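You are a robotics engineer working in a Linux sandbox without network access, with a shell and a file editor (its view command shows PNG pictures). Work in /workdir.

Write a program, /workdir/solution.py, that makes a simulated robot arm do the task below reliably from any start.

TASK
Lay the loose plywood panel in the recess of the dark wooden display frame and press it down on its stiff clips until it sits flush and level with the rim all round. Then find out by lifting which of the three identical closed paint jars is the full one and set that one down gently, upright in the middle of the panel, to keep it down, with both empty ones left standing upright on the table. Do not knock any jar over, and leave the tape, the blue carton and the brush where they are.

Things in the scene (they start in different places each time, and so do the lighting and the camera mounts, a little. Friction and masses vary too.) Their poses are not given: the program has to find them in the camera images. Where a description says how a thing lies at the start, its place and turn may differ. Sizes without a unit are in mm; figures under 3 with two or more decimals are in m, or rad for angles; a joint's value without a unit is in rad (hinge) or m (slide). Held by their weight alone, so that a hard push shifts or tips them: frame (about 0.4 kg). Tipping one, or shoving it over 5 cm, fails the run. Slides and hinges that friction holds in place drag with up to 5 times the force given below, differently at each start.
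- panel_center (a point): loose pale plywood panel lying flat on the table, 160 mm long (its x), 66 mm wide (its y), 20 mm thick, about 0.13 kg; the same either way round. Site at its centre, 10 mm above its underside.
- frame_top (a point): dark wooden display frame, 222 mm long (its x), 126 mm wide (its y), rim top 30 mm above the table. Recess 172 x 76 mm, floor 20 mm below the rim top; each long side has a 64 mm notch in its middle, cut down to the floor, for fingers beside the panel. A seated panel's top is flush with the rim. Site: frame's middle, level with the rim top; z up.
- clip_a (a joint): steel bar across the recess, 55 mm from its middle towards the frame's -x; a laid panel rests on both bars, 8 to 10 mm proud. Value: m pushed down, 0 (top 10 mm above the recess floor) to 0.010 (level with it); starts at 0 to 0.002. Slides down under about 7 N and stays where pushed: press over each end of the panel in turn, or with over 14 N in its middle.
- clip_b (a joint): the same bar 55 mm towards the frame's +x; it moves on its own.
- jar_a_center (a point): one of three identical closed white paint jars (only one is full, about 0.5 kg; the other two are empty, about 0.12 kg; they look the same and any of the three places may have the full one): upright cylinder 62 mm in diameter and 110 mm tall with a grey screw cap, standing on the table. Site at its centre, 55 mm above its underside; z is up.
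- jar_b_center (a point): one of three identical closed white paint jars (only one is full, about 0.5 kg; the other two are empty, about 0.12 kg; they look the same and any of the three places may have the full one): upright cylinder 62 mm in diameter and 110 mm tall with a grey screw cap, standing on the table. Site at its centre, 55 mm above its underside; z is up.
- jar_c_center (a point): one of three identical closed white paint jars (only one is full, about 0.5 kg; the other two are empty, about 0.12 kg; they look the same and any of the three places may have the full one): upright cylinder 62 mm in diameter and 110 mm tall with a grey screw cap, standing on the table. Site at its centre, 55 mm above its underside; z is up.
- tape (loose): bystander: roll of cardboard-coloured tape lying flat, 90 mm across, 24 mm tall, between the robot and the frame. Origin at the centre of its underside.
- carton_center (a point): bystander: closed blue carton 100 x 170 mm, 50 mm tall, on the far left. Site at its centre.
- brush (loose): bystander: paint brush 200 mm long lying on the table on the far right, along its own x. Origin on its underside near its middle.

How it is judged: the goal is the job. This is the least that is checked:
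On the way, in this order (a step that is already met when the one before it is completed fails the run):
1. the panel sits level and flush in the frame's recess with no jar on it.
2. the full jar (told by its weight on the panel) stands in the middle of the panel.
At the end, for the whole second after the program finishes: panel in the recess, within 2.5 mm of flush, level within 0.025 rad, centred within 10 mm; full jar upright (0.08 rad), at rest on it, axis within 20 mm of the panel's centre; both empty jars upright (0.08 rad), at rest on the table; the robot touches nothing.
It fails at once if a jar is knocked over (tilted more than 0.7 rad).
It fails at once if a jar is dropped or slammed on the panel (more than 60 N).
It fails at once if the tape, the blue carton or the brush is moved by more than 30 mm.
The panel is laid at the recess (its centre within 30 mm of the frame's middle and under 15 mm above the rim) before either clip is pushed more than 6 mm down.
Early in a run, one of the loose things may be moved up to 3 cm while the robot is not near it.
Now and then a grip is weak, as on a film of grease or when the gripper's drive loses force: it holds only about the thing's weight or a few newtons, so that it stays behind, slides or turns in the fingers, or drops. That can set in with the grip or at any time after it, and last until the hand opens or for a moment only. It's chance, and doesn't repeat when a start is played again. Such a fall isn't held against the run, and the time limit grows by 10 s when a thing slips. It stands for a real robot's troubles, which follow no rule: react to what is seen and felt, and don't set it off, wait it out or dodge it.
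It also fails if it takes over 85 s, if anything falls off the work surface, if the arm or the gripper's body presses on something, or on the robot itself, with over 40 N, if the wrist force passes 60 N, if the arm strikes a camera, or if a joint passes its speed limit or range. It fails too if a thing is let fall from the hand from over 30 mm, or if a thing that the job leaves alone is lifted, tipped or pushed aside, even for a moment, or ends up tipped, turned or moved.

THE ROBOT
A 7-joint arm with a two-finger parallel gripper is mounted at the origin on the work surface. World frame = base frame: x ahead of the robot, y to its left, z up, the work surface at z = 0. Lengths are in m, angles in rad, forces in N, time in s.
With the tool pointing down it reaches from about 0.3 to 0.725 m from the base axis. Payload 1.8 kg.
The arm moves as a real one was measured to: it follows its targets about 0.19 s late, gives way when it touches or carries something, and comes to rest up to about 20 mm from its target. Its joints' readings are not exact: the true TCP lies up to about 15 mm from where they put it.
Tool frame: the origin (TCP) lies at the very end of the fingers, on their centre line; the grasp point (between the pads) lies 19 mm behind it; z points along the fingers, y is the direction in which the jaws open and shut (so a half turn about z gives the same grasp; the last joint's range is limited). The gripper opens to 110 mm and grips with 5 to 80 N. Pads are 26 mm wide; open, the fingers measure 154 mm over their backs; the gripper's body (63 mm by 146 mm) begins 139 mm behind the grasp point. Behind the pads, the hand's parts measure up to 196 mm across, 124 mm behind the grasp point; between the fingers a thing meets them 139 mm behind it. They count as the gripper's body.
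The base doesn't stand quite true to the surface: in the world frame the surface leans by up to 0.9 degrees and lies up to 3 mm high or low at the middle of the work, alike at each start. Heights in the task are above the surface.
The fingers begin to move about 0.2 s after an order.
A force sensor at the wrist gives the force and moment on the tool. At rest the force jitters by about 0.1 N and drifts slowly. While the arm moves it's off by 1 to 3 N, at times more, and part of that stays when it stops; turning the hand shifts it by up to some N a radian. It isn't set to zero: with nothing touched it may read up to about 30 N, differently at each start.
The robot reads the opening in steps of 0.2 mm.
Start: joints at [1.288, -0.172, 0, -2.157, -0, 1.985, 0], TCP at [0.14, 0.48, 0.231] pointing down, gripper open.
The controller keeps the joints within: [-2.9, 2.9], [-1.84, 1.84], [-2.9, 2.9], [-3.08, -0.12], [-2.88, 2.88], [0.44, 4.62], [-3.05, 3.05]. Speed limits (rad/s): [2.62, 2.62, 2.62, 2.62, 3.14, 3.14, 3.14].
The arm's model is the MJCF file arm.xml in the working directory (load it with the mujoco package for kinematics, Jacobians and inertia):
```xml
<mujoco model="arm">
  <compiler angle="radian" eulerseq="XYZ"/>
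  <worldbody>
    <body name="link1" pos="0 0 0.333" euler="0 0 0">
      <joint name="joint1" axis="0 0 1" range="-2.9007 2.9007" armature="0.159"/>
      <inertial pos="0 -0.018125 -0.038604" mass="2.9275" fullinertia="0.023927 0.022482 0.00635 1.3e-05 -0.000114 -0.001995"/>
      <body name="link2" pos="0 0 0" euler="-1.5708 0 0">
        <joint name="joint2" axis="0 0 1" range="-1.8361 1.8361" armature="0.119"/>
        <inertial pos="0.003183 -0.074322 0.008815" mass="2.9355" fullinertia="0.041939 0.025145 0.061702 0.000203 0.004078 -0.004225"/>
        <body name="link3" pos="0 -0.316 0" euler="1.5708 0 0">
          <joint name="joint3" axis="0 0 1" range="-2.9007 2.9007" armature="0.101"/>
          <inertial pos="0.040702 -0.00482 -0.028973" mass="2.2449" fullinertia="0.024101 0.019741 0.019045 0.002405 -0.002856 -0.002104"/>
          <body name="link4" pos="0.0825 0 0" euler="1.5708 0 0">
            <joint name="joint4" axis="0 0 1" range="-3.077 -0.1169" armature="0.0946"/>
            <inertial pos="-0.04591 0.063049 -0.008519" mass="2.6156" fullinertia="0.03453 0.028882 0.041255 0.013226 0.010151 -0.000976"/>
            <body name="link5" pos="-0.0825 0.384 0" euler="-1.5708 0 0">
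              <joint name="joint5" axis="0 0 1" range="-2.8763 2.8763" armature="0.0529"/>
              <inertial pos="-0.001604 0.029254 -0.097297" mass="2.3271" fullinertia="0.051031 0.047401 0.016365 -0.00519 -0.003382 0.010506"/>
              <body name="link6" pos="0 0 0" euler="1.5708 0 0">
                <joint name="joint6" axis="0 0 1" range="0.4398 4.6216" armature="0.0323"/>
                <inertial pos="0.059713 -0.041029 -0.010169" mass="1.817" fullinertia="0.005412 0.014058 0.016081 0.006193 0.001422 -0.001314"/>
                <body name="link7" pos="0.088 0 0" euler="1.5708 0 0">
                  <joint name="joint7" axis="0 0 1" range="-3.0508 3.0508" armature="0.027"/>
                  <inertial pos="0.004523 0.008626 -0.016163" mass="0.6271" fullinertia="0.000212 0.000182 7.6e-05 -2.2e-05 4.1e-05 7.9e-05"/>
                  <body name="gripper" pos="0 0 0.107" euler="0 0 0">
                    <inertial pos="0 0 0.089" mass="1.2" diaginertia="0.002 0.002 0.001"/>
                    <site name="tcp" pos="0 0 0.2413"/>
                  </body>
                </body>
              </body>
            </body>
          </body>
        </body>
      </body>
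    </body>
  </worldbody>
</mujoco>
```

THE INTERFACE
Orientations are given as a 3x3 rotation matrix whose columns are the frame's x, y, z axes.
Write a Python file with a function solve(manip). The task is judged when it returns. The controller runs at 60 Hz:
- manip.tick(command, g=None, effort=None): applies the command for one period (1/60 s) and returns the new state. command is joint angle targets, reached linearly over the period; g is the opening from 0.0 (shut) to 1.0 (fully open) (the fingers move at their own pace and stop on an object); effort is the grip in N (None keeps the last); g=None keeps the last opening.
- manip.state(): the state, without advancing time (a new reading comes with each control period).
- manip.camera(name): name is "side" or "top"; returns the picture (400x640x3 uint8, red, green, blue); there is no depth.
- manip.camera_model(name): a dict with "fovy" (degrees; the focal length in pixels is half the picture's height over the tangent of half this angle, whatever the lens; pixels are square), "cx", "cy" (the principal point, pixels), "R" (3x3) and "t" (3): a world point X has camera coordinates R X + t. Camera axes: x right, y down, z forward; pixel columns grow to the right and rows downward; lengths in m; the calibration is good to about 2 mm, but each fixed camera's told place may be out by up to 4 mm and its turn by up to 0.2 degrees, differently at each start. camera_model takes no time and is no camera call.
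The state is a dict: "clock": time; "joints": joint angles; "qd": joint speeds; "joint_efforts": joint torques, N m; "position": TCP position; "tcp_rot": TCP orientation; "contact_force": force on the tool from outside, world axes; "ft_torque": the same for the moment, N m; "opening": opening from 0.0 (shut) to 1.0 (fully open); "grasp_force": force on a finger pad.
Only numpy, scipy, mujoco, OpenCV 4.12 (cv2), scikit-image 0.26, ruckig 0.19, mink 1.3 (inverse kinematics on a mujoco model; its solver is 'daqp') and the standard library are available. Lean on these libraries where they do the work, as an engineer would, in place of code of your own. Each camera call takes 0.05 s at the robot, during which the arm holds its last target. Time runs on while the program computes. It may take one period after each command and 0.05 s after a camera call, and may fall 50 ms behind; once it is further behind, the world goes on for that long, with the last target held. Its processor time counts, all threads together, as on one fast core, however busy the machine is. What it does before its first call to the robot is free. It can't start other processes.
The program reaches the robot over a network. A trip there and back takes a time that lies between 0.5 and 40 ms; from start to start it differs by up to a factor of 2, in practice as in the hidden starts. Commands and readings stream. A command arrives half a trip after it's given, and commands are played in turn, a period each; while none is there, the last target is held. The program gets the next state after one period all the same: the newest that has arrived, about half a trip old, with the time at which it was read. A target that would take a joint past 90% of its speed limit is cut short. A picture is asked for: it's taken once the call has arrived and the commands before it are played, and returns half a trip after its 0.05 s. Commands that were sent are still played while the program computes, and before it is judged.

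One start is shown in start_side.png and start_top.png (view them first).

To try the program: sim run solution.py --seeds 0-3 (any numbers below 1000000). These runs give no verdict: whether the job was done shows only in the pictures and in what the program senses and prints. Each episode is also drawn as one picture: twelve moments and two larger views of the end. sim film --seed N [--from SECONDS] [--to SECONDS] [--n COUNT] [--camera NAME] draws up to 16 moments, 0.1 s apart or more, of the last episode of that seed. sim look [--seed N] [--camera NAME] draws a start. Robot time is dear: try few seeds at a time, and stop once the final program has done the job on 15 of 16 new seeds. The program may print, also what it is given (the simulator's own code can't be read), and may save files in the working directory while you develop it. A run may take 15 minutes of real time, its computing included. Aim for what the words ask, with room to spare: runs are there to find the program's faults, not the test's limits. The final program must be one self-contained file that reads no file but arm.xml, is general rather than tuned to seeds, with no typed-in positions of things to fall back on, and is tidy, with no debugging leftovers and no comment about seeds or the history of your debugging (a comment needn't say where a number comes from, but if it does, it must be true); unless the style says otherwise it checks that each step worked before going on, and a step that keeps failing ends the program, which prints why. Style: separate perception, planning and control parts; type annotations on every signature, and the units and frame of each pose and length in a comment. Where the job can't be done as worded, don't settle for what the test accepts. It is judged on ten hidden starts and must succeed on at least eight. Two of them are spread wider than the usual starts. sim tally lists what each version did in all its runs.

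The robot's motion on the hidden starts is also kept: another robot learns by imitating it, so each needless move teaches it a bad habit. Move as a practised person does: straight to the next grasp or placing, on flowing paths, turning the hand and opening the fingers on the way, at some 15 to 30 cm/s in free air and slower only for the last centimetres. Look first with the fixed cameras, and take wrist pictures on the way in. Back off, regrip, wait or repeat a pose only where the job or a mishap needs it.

```bash
cd /workdir; ls -la; sim --help; nproc; python -V
```

View /workdir/start_side.png

View /workdir/start_top.png

```text
total 712
drwxr-xr-x  3 agent agent   4096 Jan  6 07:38 .
drwxr-xr-x 23 root  root    4096 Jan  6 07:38 ..
-rw-r--r--  1 agent agent   2519 Jan  1  1970 arm.xml
drwxr-xr-x  2 agent agent   4096 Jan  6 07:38 pics
-rw-r--r--  1 agent agent 384962 Jan  1  1970 start_side.png
-rw-r--r--  1 agent agent 326195 Jan  1  1970 start_top.png
usage: sim [-h] {run,look,film,tally} ...

positional arguments:
  {run,look,film,tally}

options:
  -h, --help            show this help message and exit
4
Python 3.13.15
```

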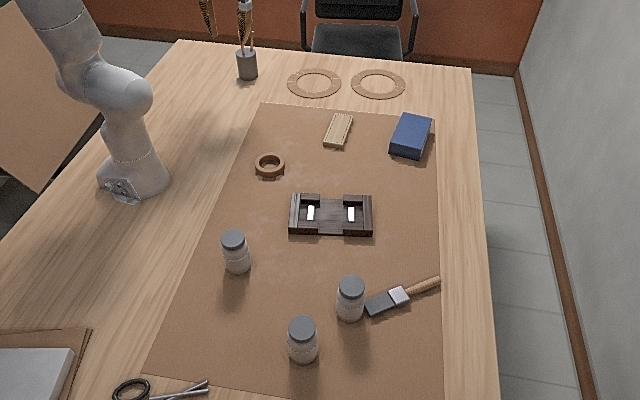

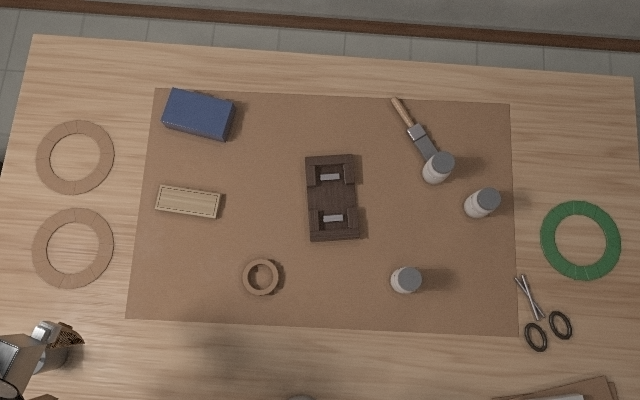

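```bash
cd /workdir; for c in run look film tally; do sim $c --help; done; ls pics; sim look --seed 1; sim look --seed 2 --camera top; ls pics; sim tally
```

```text
usage: sim run [-h] [--seeds SEEDS] [--film] program

positional arguments:
  program

options:
  -h, --help     show this help message and exit
  --seeds SEEDS
  --film
usage: sim look [-h] [--seed SEED] [--camera CAMERA]

options:
  -h, --help       show this help message and exit
  --seed SEED
  --camera CAMERA
usage: sim film [-h] [--seed SEED] [--from START] [--to STOP] [--n N]
                [--camera CAMERA]

options:
  -h, --help       show this help message and exit
  --seed SEED
  --from START
  --to STOP
  --n N
  --camera CAMERA
usage: sim tally [-h] [program]

positional arguments:
  program

options:
  -h, --help  show this help message and exit
picture: /workdir/pics/look_1.png
picture: /workdir/pics/look_2.png
look_1.png
look_2.png
no runs yet
```

View /workdir/pics/look_1.png

View /workdir/pics/look_2.png

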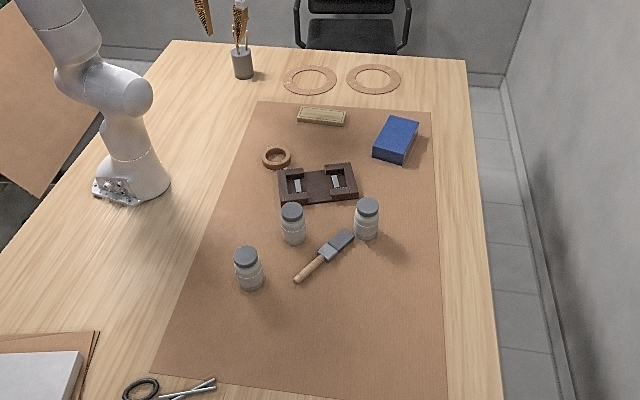

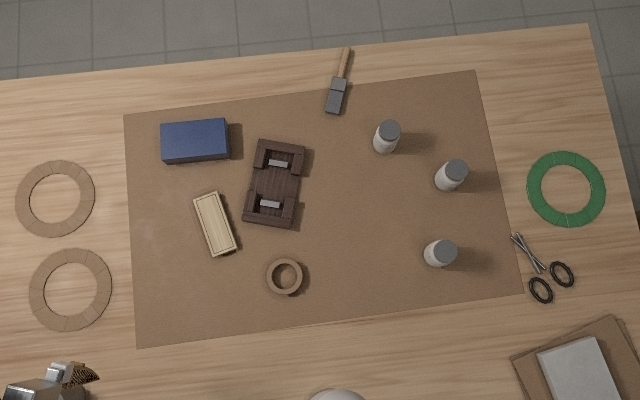

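```bash
cd /workdir; mkdir -p data dev; cat > dev/probe0.py <<'E'
import numpy as np, pickle, os, time
def solve(manip):
    d={}
    for n in ("top","side"):
        d[n]=manip.camera(n); d[n+"_m"]=manip.camera_model(n)
    d["top2"]=manip.camera("top")
    d["state"]=manip.state()
    k=len([f for f in os.listdir("/workdir/data") if f.startswith("s_")])
    fn="/workdir/data/s_%d.pkl"%time.time_ns()
    pickle.dump(d,open(fn,"wb"))
    print(fn,d["top_m"],d["side_m"],d["state"])
E
time sim run dev/probe0.py --seeds 0-1; ls data pics
```

```text
seed 0: ran (1.53 s)
  peaks (forces smoothed over 0.04 s; joint_speed as a share of its limit): {'wrist_N': 0.04, 'joint_speed': 0.0}
  printed:
    /workdir/data/s_1799221137773281378.pkl {'fovy': 46.29585933825922, 'cx': 322.5486905267742, 'cy': 199.401999468283, 'R': array([[-0.02481377, -0.99968865, -0.00262288],
           [-0.97688969,  0.02480487, -0.21229989],
           [ 0.21229885, -0.00270569, -0.97720104]]), 't': array([-0.02431618,  0.5313355 ,  1.09141951])} {'fovy': 50.22421295584537, 'cx': 319.55672480756436, 'cy': 194.61666305682482, 'R': array([[ 0.98161605,  0.18992601,  0.01892187],
           [ 0.15182053, -0.71687778, -0.68046806],
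           [-0.11567392,  0.67083109, -0.7325334 ]]), 't': array([-0.51628116, -0.06275222,  1.26775877])} {'clock': 0.225, 'joints': array([ 1.28799930e+00, -1.69093159e-01, -1.35380126e-04, -2.16231858e+00,
           -1.49630804e-06,  1.98475074e+00, -2.32135780e-06]), 'qd': array([ 0.00053635, -0.00056392, -0.0005371 , -0.0002587 ,  0.00026284,
            0.00045038,  0.00027919]), 'joint_efforts': array([  0.32402756, -28.14380234,   0.18310735,  26.0517558 ,
             0.76185499,   2.87858306,   0.03631237]), 'position': array([0.1388178 , 0.47748757, 0.22716033]), 'tcp_rot': array([[ 2.79157789e-01,  9.60242279e-01, -2.38641429e-03],
           [ 9.60207847e-01, -2.79167989e-01, -8.13165885e-03],
           [-8.47457310e-03, -2.14378161e-05, -9.99964090e-01]]), 'contact_force': array([ 2.76012808,  4.72024134, -8.00380975]), 'ft_torque': array([ 0.12904332, -0.15765428, -0.04907114]), 'grasp_force': 0.0, 'opening': 1.0007239819004525}
seed 1: ran (1.56 s)
  peaks (forces smoothed over 0.04 s; joint_speed as a share of its limit): {'wrist_N': 0.04, 'joint_speed': 0.0}
  printed:
    /workdir/data/s_1799221137355111788.pkl {'fovy': 46.29585933825922, 'cx': 322.5486905267742, 'cy': 199.401999468283, 'R': array([[-4.08322377e-02, -9.99126473e-01, -8.88932708e-03],
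           [-9.74640888e-01,  4.17874868e-02, -2.19838455e-01],
           [ 2.20017883e-01, -3.12594414e-04, -9.75495789e-01]]), 't': array([-0.00293546,  0.52978821,  1.11256791])} {'fovy': 50.22421295584537, 'cx': 319.55672480756436, 'cy': 194.61666305682482, 'R': array([[ 0.98629235,  0.16485   , -0.00720201],
           [ 0.11711696, -0.7301184 , -0.67320928],
           [-0.11623687,  0.66313769, -0.73941693]]), 't': array([-0.5176235 , -0.03657441,  1.26893097])} {'clock': 0.2417, 'joints': array([ 1.28800252e+00, -1.69096495e-01, -1.34527954e-04, -2.16231649e+00,
           -8.08459281e-06,  1.98475324e+00,  1.74315050e-06]), 'qd': array([ 5.05578619e-05, -3.14265760e-04,  3.73338837e-04,  2.71839670e-04,
           -9.14348066e-05, -4.11604314e-04,  7.75732042e-05]), 'joint_efforts': array([  0.33155886, -28.14165964,   0.19223261,  26.05374681,
             0.76876843,   2.88568332,   0.03588718]), 'position': array([0.13881826, 0.47748965, 0.22716318]), 'tcp_rot': array([[ 2.79155268e-01,  9.60243032e-01, -2.37824154e-03],
           [ 9.60208650e-01, -2.79165398e-01, -8.12578912e-03],
           [-8.46665513e-03, -1.52512520e-05, -9.99964157e-01]]), 'contact_force': array([ 0.6052819 , -4.60527178, -1.97160006]), 'ft_torque': array([-0.05126653,  0.01188539, -0.04617967]), 'grasp_force': 0.0, 'opening': 1.0007239819004525}
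2 run
data:
s_1799221137355111788.pkl
s_1799221137773281378.pkl

pics:
look_1.png
look_2.png

real	0m2.292s
user	0m0.027s
sys	0m0.004s
```

```bash
cd /workdir; rm data/*; cat > dev/probe0.py <<'E'
import numpy as np, pickle, os, time
def solve(manip):
    d={}
    for n in ("top","side"):
        d[n]=manip.camera(n); d[n+"_m"]=manip.camera_model(n)
    d["top2"]=manip.camera("top")
    d["state"]=manip.state()
    fn="/workdir/data/tmp_%d.pkl"%time.time_ns()
    pickle.dump(d,open(fn,"wb"))
    print("SAVED",fn)
E
cat > dev/run.py <<'E'
import subprocess,sys,re,os
prog,seeds,tag=sys.argv[1:4]
o=subprocess.run(["sim","run",prog,"--seeds",seeds]+sys.argv[4:],capture_output=True,text=True)
s=None
for l in (o.stdout+o.stderr).splitlines():
    m=re.match(r"seed (\d+)",l)
    if m: s=m.group(1)
    m=re.search(r"SAVED (\S+)",l)
    if m: os.rename(m.group(1),f"/workdir/data/{tag}_{s}.pkl")
    else: print(l)
E
python dev/run.py dev/probe0.py 0-23 s | grep -c ran
cat > dev/mont.py <<'E'
import pickle,numpy as np,cv2
for cam in("top","side"):
  for k in range(2):
    ims=[pickle.load(open(f"data/s_{i}.pkl","rb"))[cam] for i in range(12*k,12*k+12)]
    cv2.imwrite(f"pics/m_{cam}{k}.png",np.vstack([np.hstack(ims[3*r:3*r+3]) for r in range(4)])[...,::-1])
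E
python dev/mont.py
```

View /workdir/pics/m_top0.png

View /workdir/pics/m_top1.png

View /workdir/pics/m_side0.png

```text
24
```

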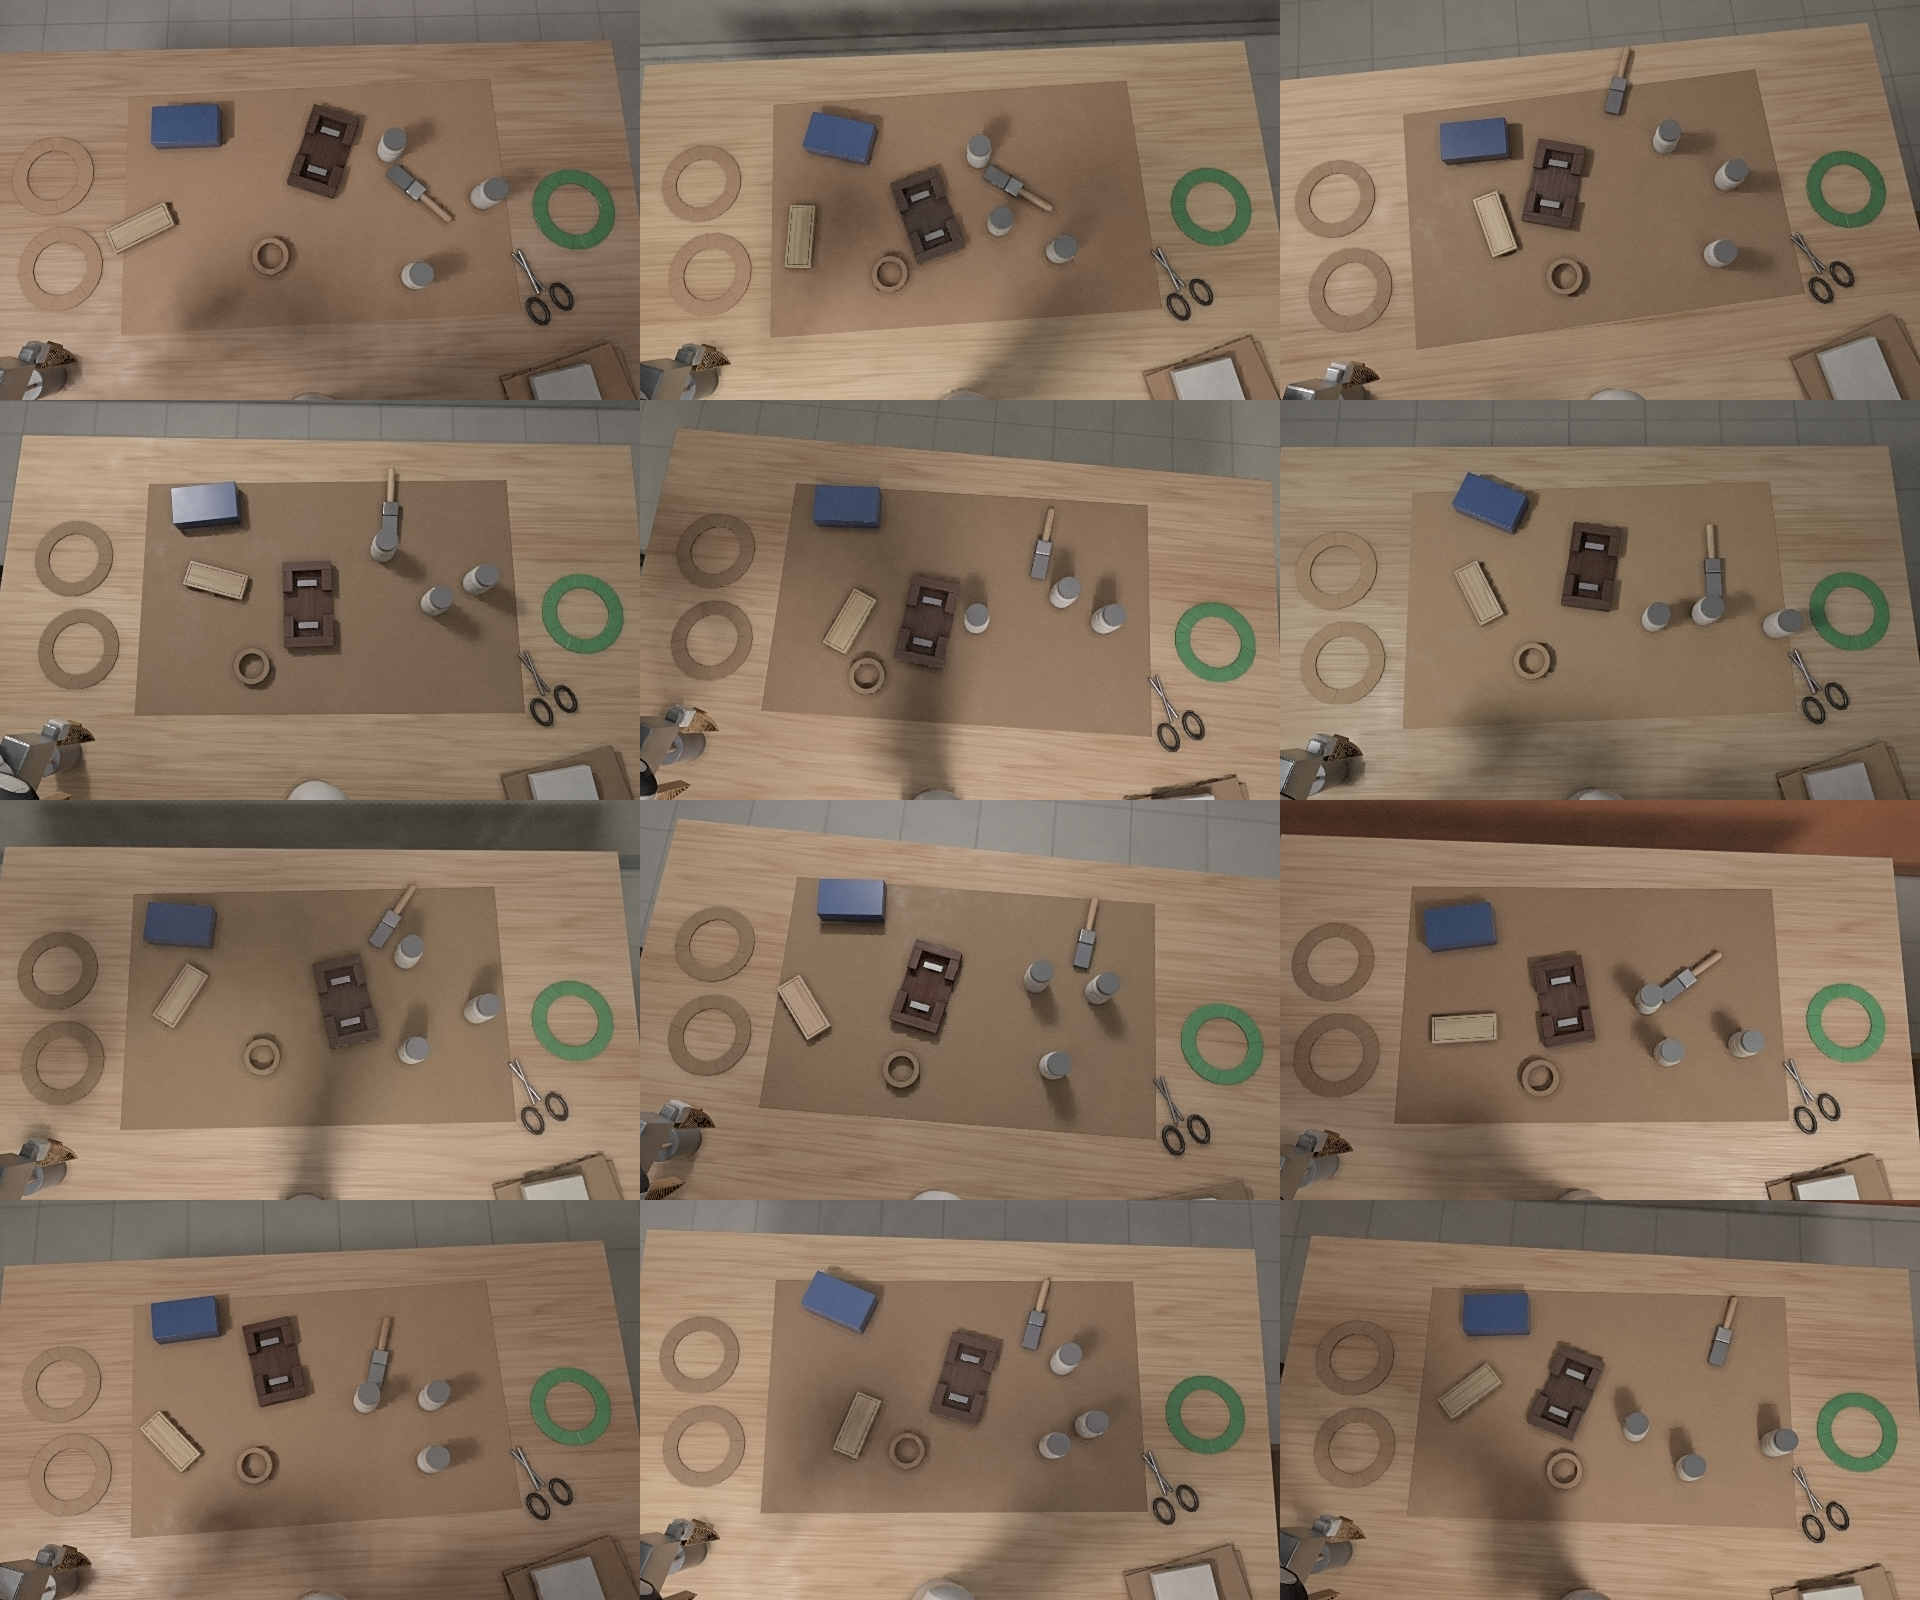

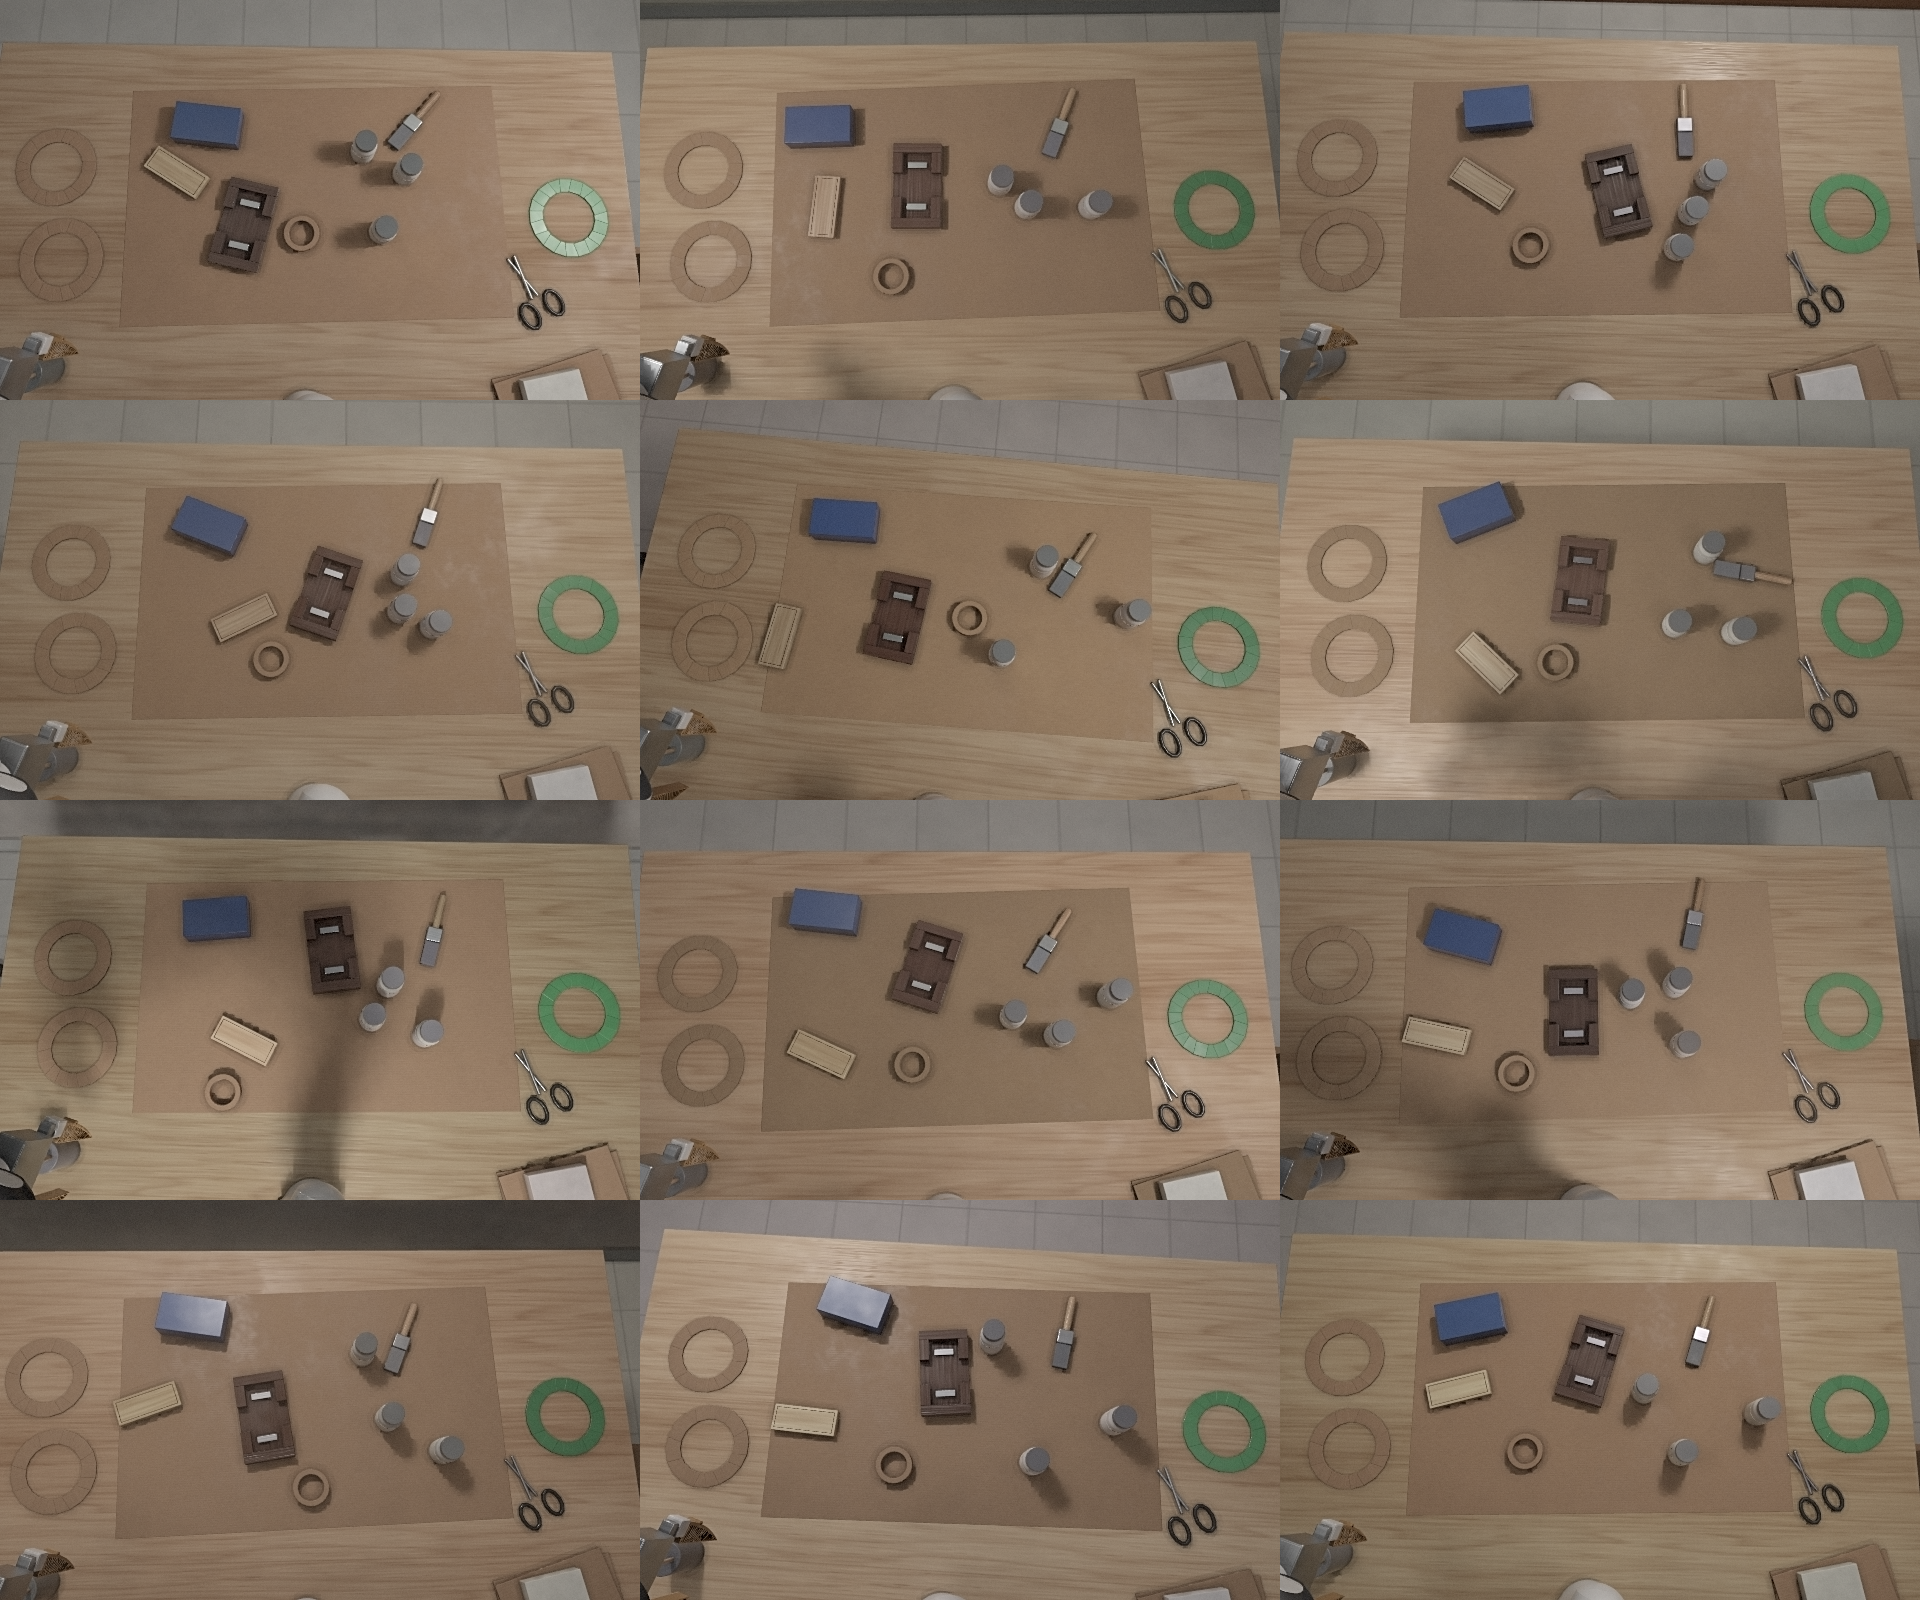

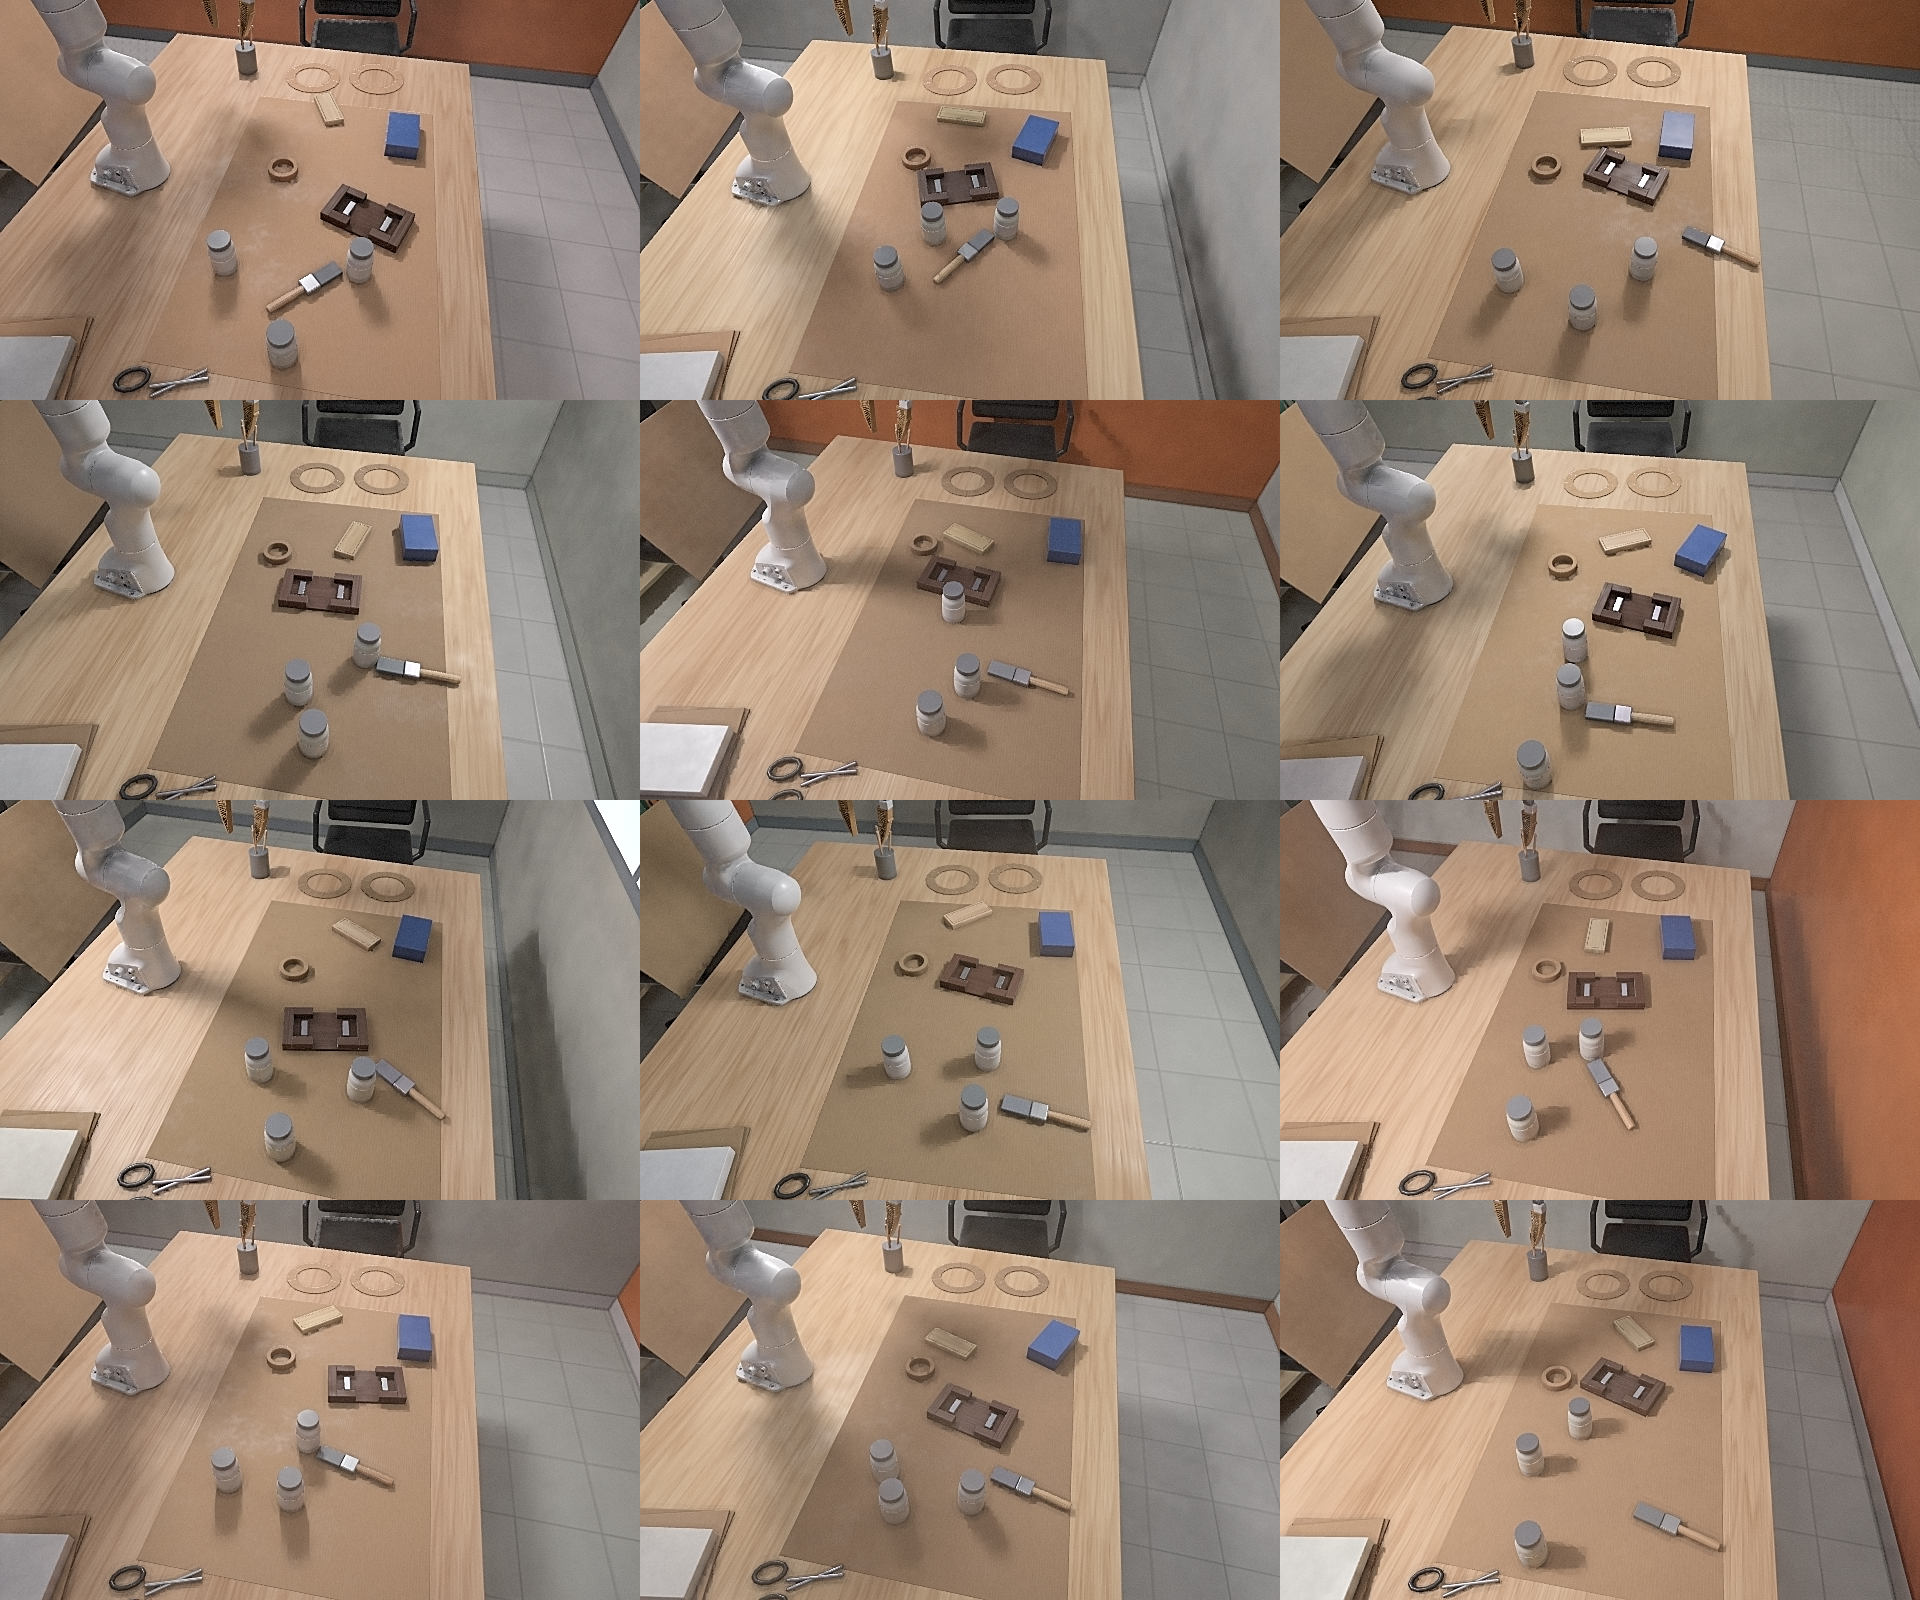

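```bash
cd /workdir; cat > dev/z.py <<'E'
import pickle,numpy as np,cv2
d=pickle.load(open("data/s_2.pkl","rb"))
a=cv2.resize(d["top"][110:290,180:490],None,fx=6,fy=6,interpolation=cv2.INTER_CUBIC)
b=cv2.resize(d["side"][110:340,180:490],None,fx=6,fy=6,interpolation=cv2.INTER_CUBIC)
cv2.imwrite("pics/z1.png",a[...,::-1]);cv2.imwrite("pics/z2.png",b[...,::-1])
print((d["top"].astype(float)-d["top2"]).std())
for i in range(24):
    d=pickle.load(open(f"data/s_{i}.pkl","rb"))
    print([np.round(-d[c]["R"].T@d[c]["t"],3) for c in("top_m","side_m")], d["state"]["clock"], d["state"]["position"].round(4))
E
python dev/z.py
```

View /workdir/pics/z1.png

View /workdir/pics/z2.png

```text
2.726261530217811
[array([ 0.287, -0.035,  1.179]), array([ 0.663, -0.797,  0.896])] 0.225 [0.1388 0.4775 0.2272]
[array([ 0.271, -0.025,  1.202]), array([ 0.662, -0.783,  0.91 ])] 0.2417 [0.1388 0.4775 0.2272]
[array([ 0.281, -0.007,  1.205]), array([ 0.658, -0.78 ,  0.931])] 0.2333 [0.1388 0.4775 0.2272]
[array([ 0.294, -0.024,  1.206]), array([ 0.643, -0.775,  0.895])] 0.2 [0.1388 0.4775 0.2272]
[array([ 0.272, -0.038,  1.206]), array([ 0.678, -0.809,  0.925])] 0.25 [0.1388 0.4775 0.2272]
[array([ 0.28 , -0.012,  1.193]), array([ 0.646, -0.786,  0.914])] 0.225 [0.1388 0.4775 0.2272]
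[array([ 0.309, -0.039,  1.195]), array([ 0.664, -0.799,  0.907])] 0.225 [0.1388 0.4775 0.2272]
[array([ 0.269, -0.033,  1.185]), array([ 0.645, -0.803,  0.915])] 0.2417 [0.1388 0.4775 0.2272]
[array([ 0.302, -0.015,  1.196]), array([ 0.678, -0.795,  0.933])] 0.2 [0.1388 0.4775 0.2272]
[array([ 0.279, -0.026,  1.206]), array([ 0.676, -0.781,  0.919])] 0.2417 [0.1388 0.4775 0.2272]
[array([ 0.307, -0.033,  1.212]), array([ 0.68 , -0.78 ,  0.934])] 0.2333 [0.1388 0.4775 0.2272]
[array([ 0.278, -0.032,  1.212]), array([ 0.669, -0.799,  0.936])] 0.2083 [0.1388 0.4775 0.2272]
[array([ 0.291, -0.018,  1.195]), array([ 0.646, -0.78 ,  0.926])] 0.2417 [0.1388 0.4775 0.2272]
[array([ 0.305, -0.028,  1.207]), array([ 0.649, -0.791,  0.924])] 0.2083 [0.1388 0.4775 0.2272]
[array([ 0.302, -0.026,  1.199]), array([ 0.654, -0.801,  0.913])] 0.2417 [0.1388 0.4775 0.2272]
[array([ 0.277, -0.02 ,  1.206]), array([ 0.658, -0.787,  0.925])] 0.2083 [0.1388 0.4775 0.2272]
[array([ 0.283, -0.047,  1.203]), array([ 0.68 , -0.808,  0.9  ])] 0.2 [0.1388 0.4775 0.2272]
[array([ 0.31 , -0.013,  1.192]), array([ 0.659, -0.806,  0.897])] 0.2083 [0.1388 0.4775 0.2272]
[array([ 0.29 , -0.041,  1.206]), array([ 0.652, -0.788,  0.929])] 0.2333 [0.1388 0.4775 0.2272]
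[array([ 0.303, -0.033,  1.201]), array([ 0.66 , -0.798,  0.92 ])] 0.25 [0.1388 0.4775 0.2272]
[array([ 0.303, -0.007,  1.206]), array([ 0.651, -0.807,  0.906])] 0.225 [0.1388 0.4775 0.2272]
[array([ 0.302, -0.008,  1.19 ]), array([ 0.656, -0.784,  0.914])] 0.225 [0.1388 0.4775 0.2272]
[array([ 0.277, -0.035,  1.178]), array([ 0.66 , -0.796,  0.915])] 0.2167 [0.1388 0.4775 0.2272]
[array([ 0.293, -0.019,  1.214]), array([ 0.647, -0.8  ,  0.924])] 0.2167 [0.1388 0.4775 0.2272]
```

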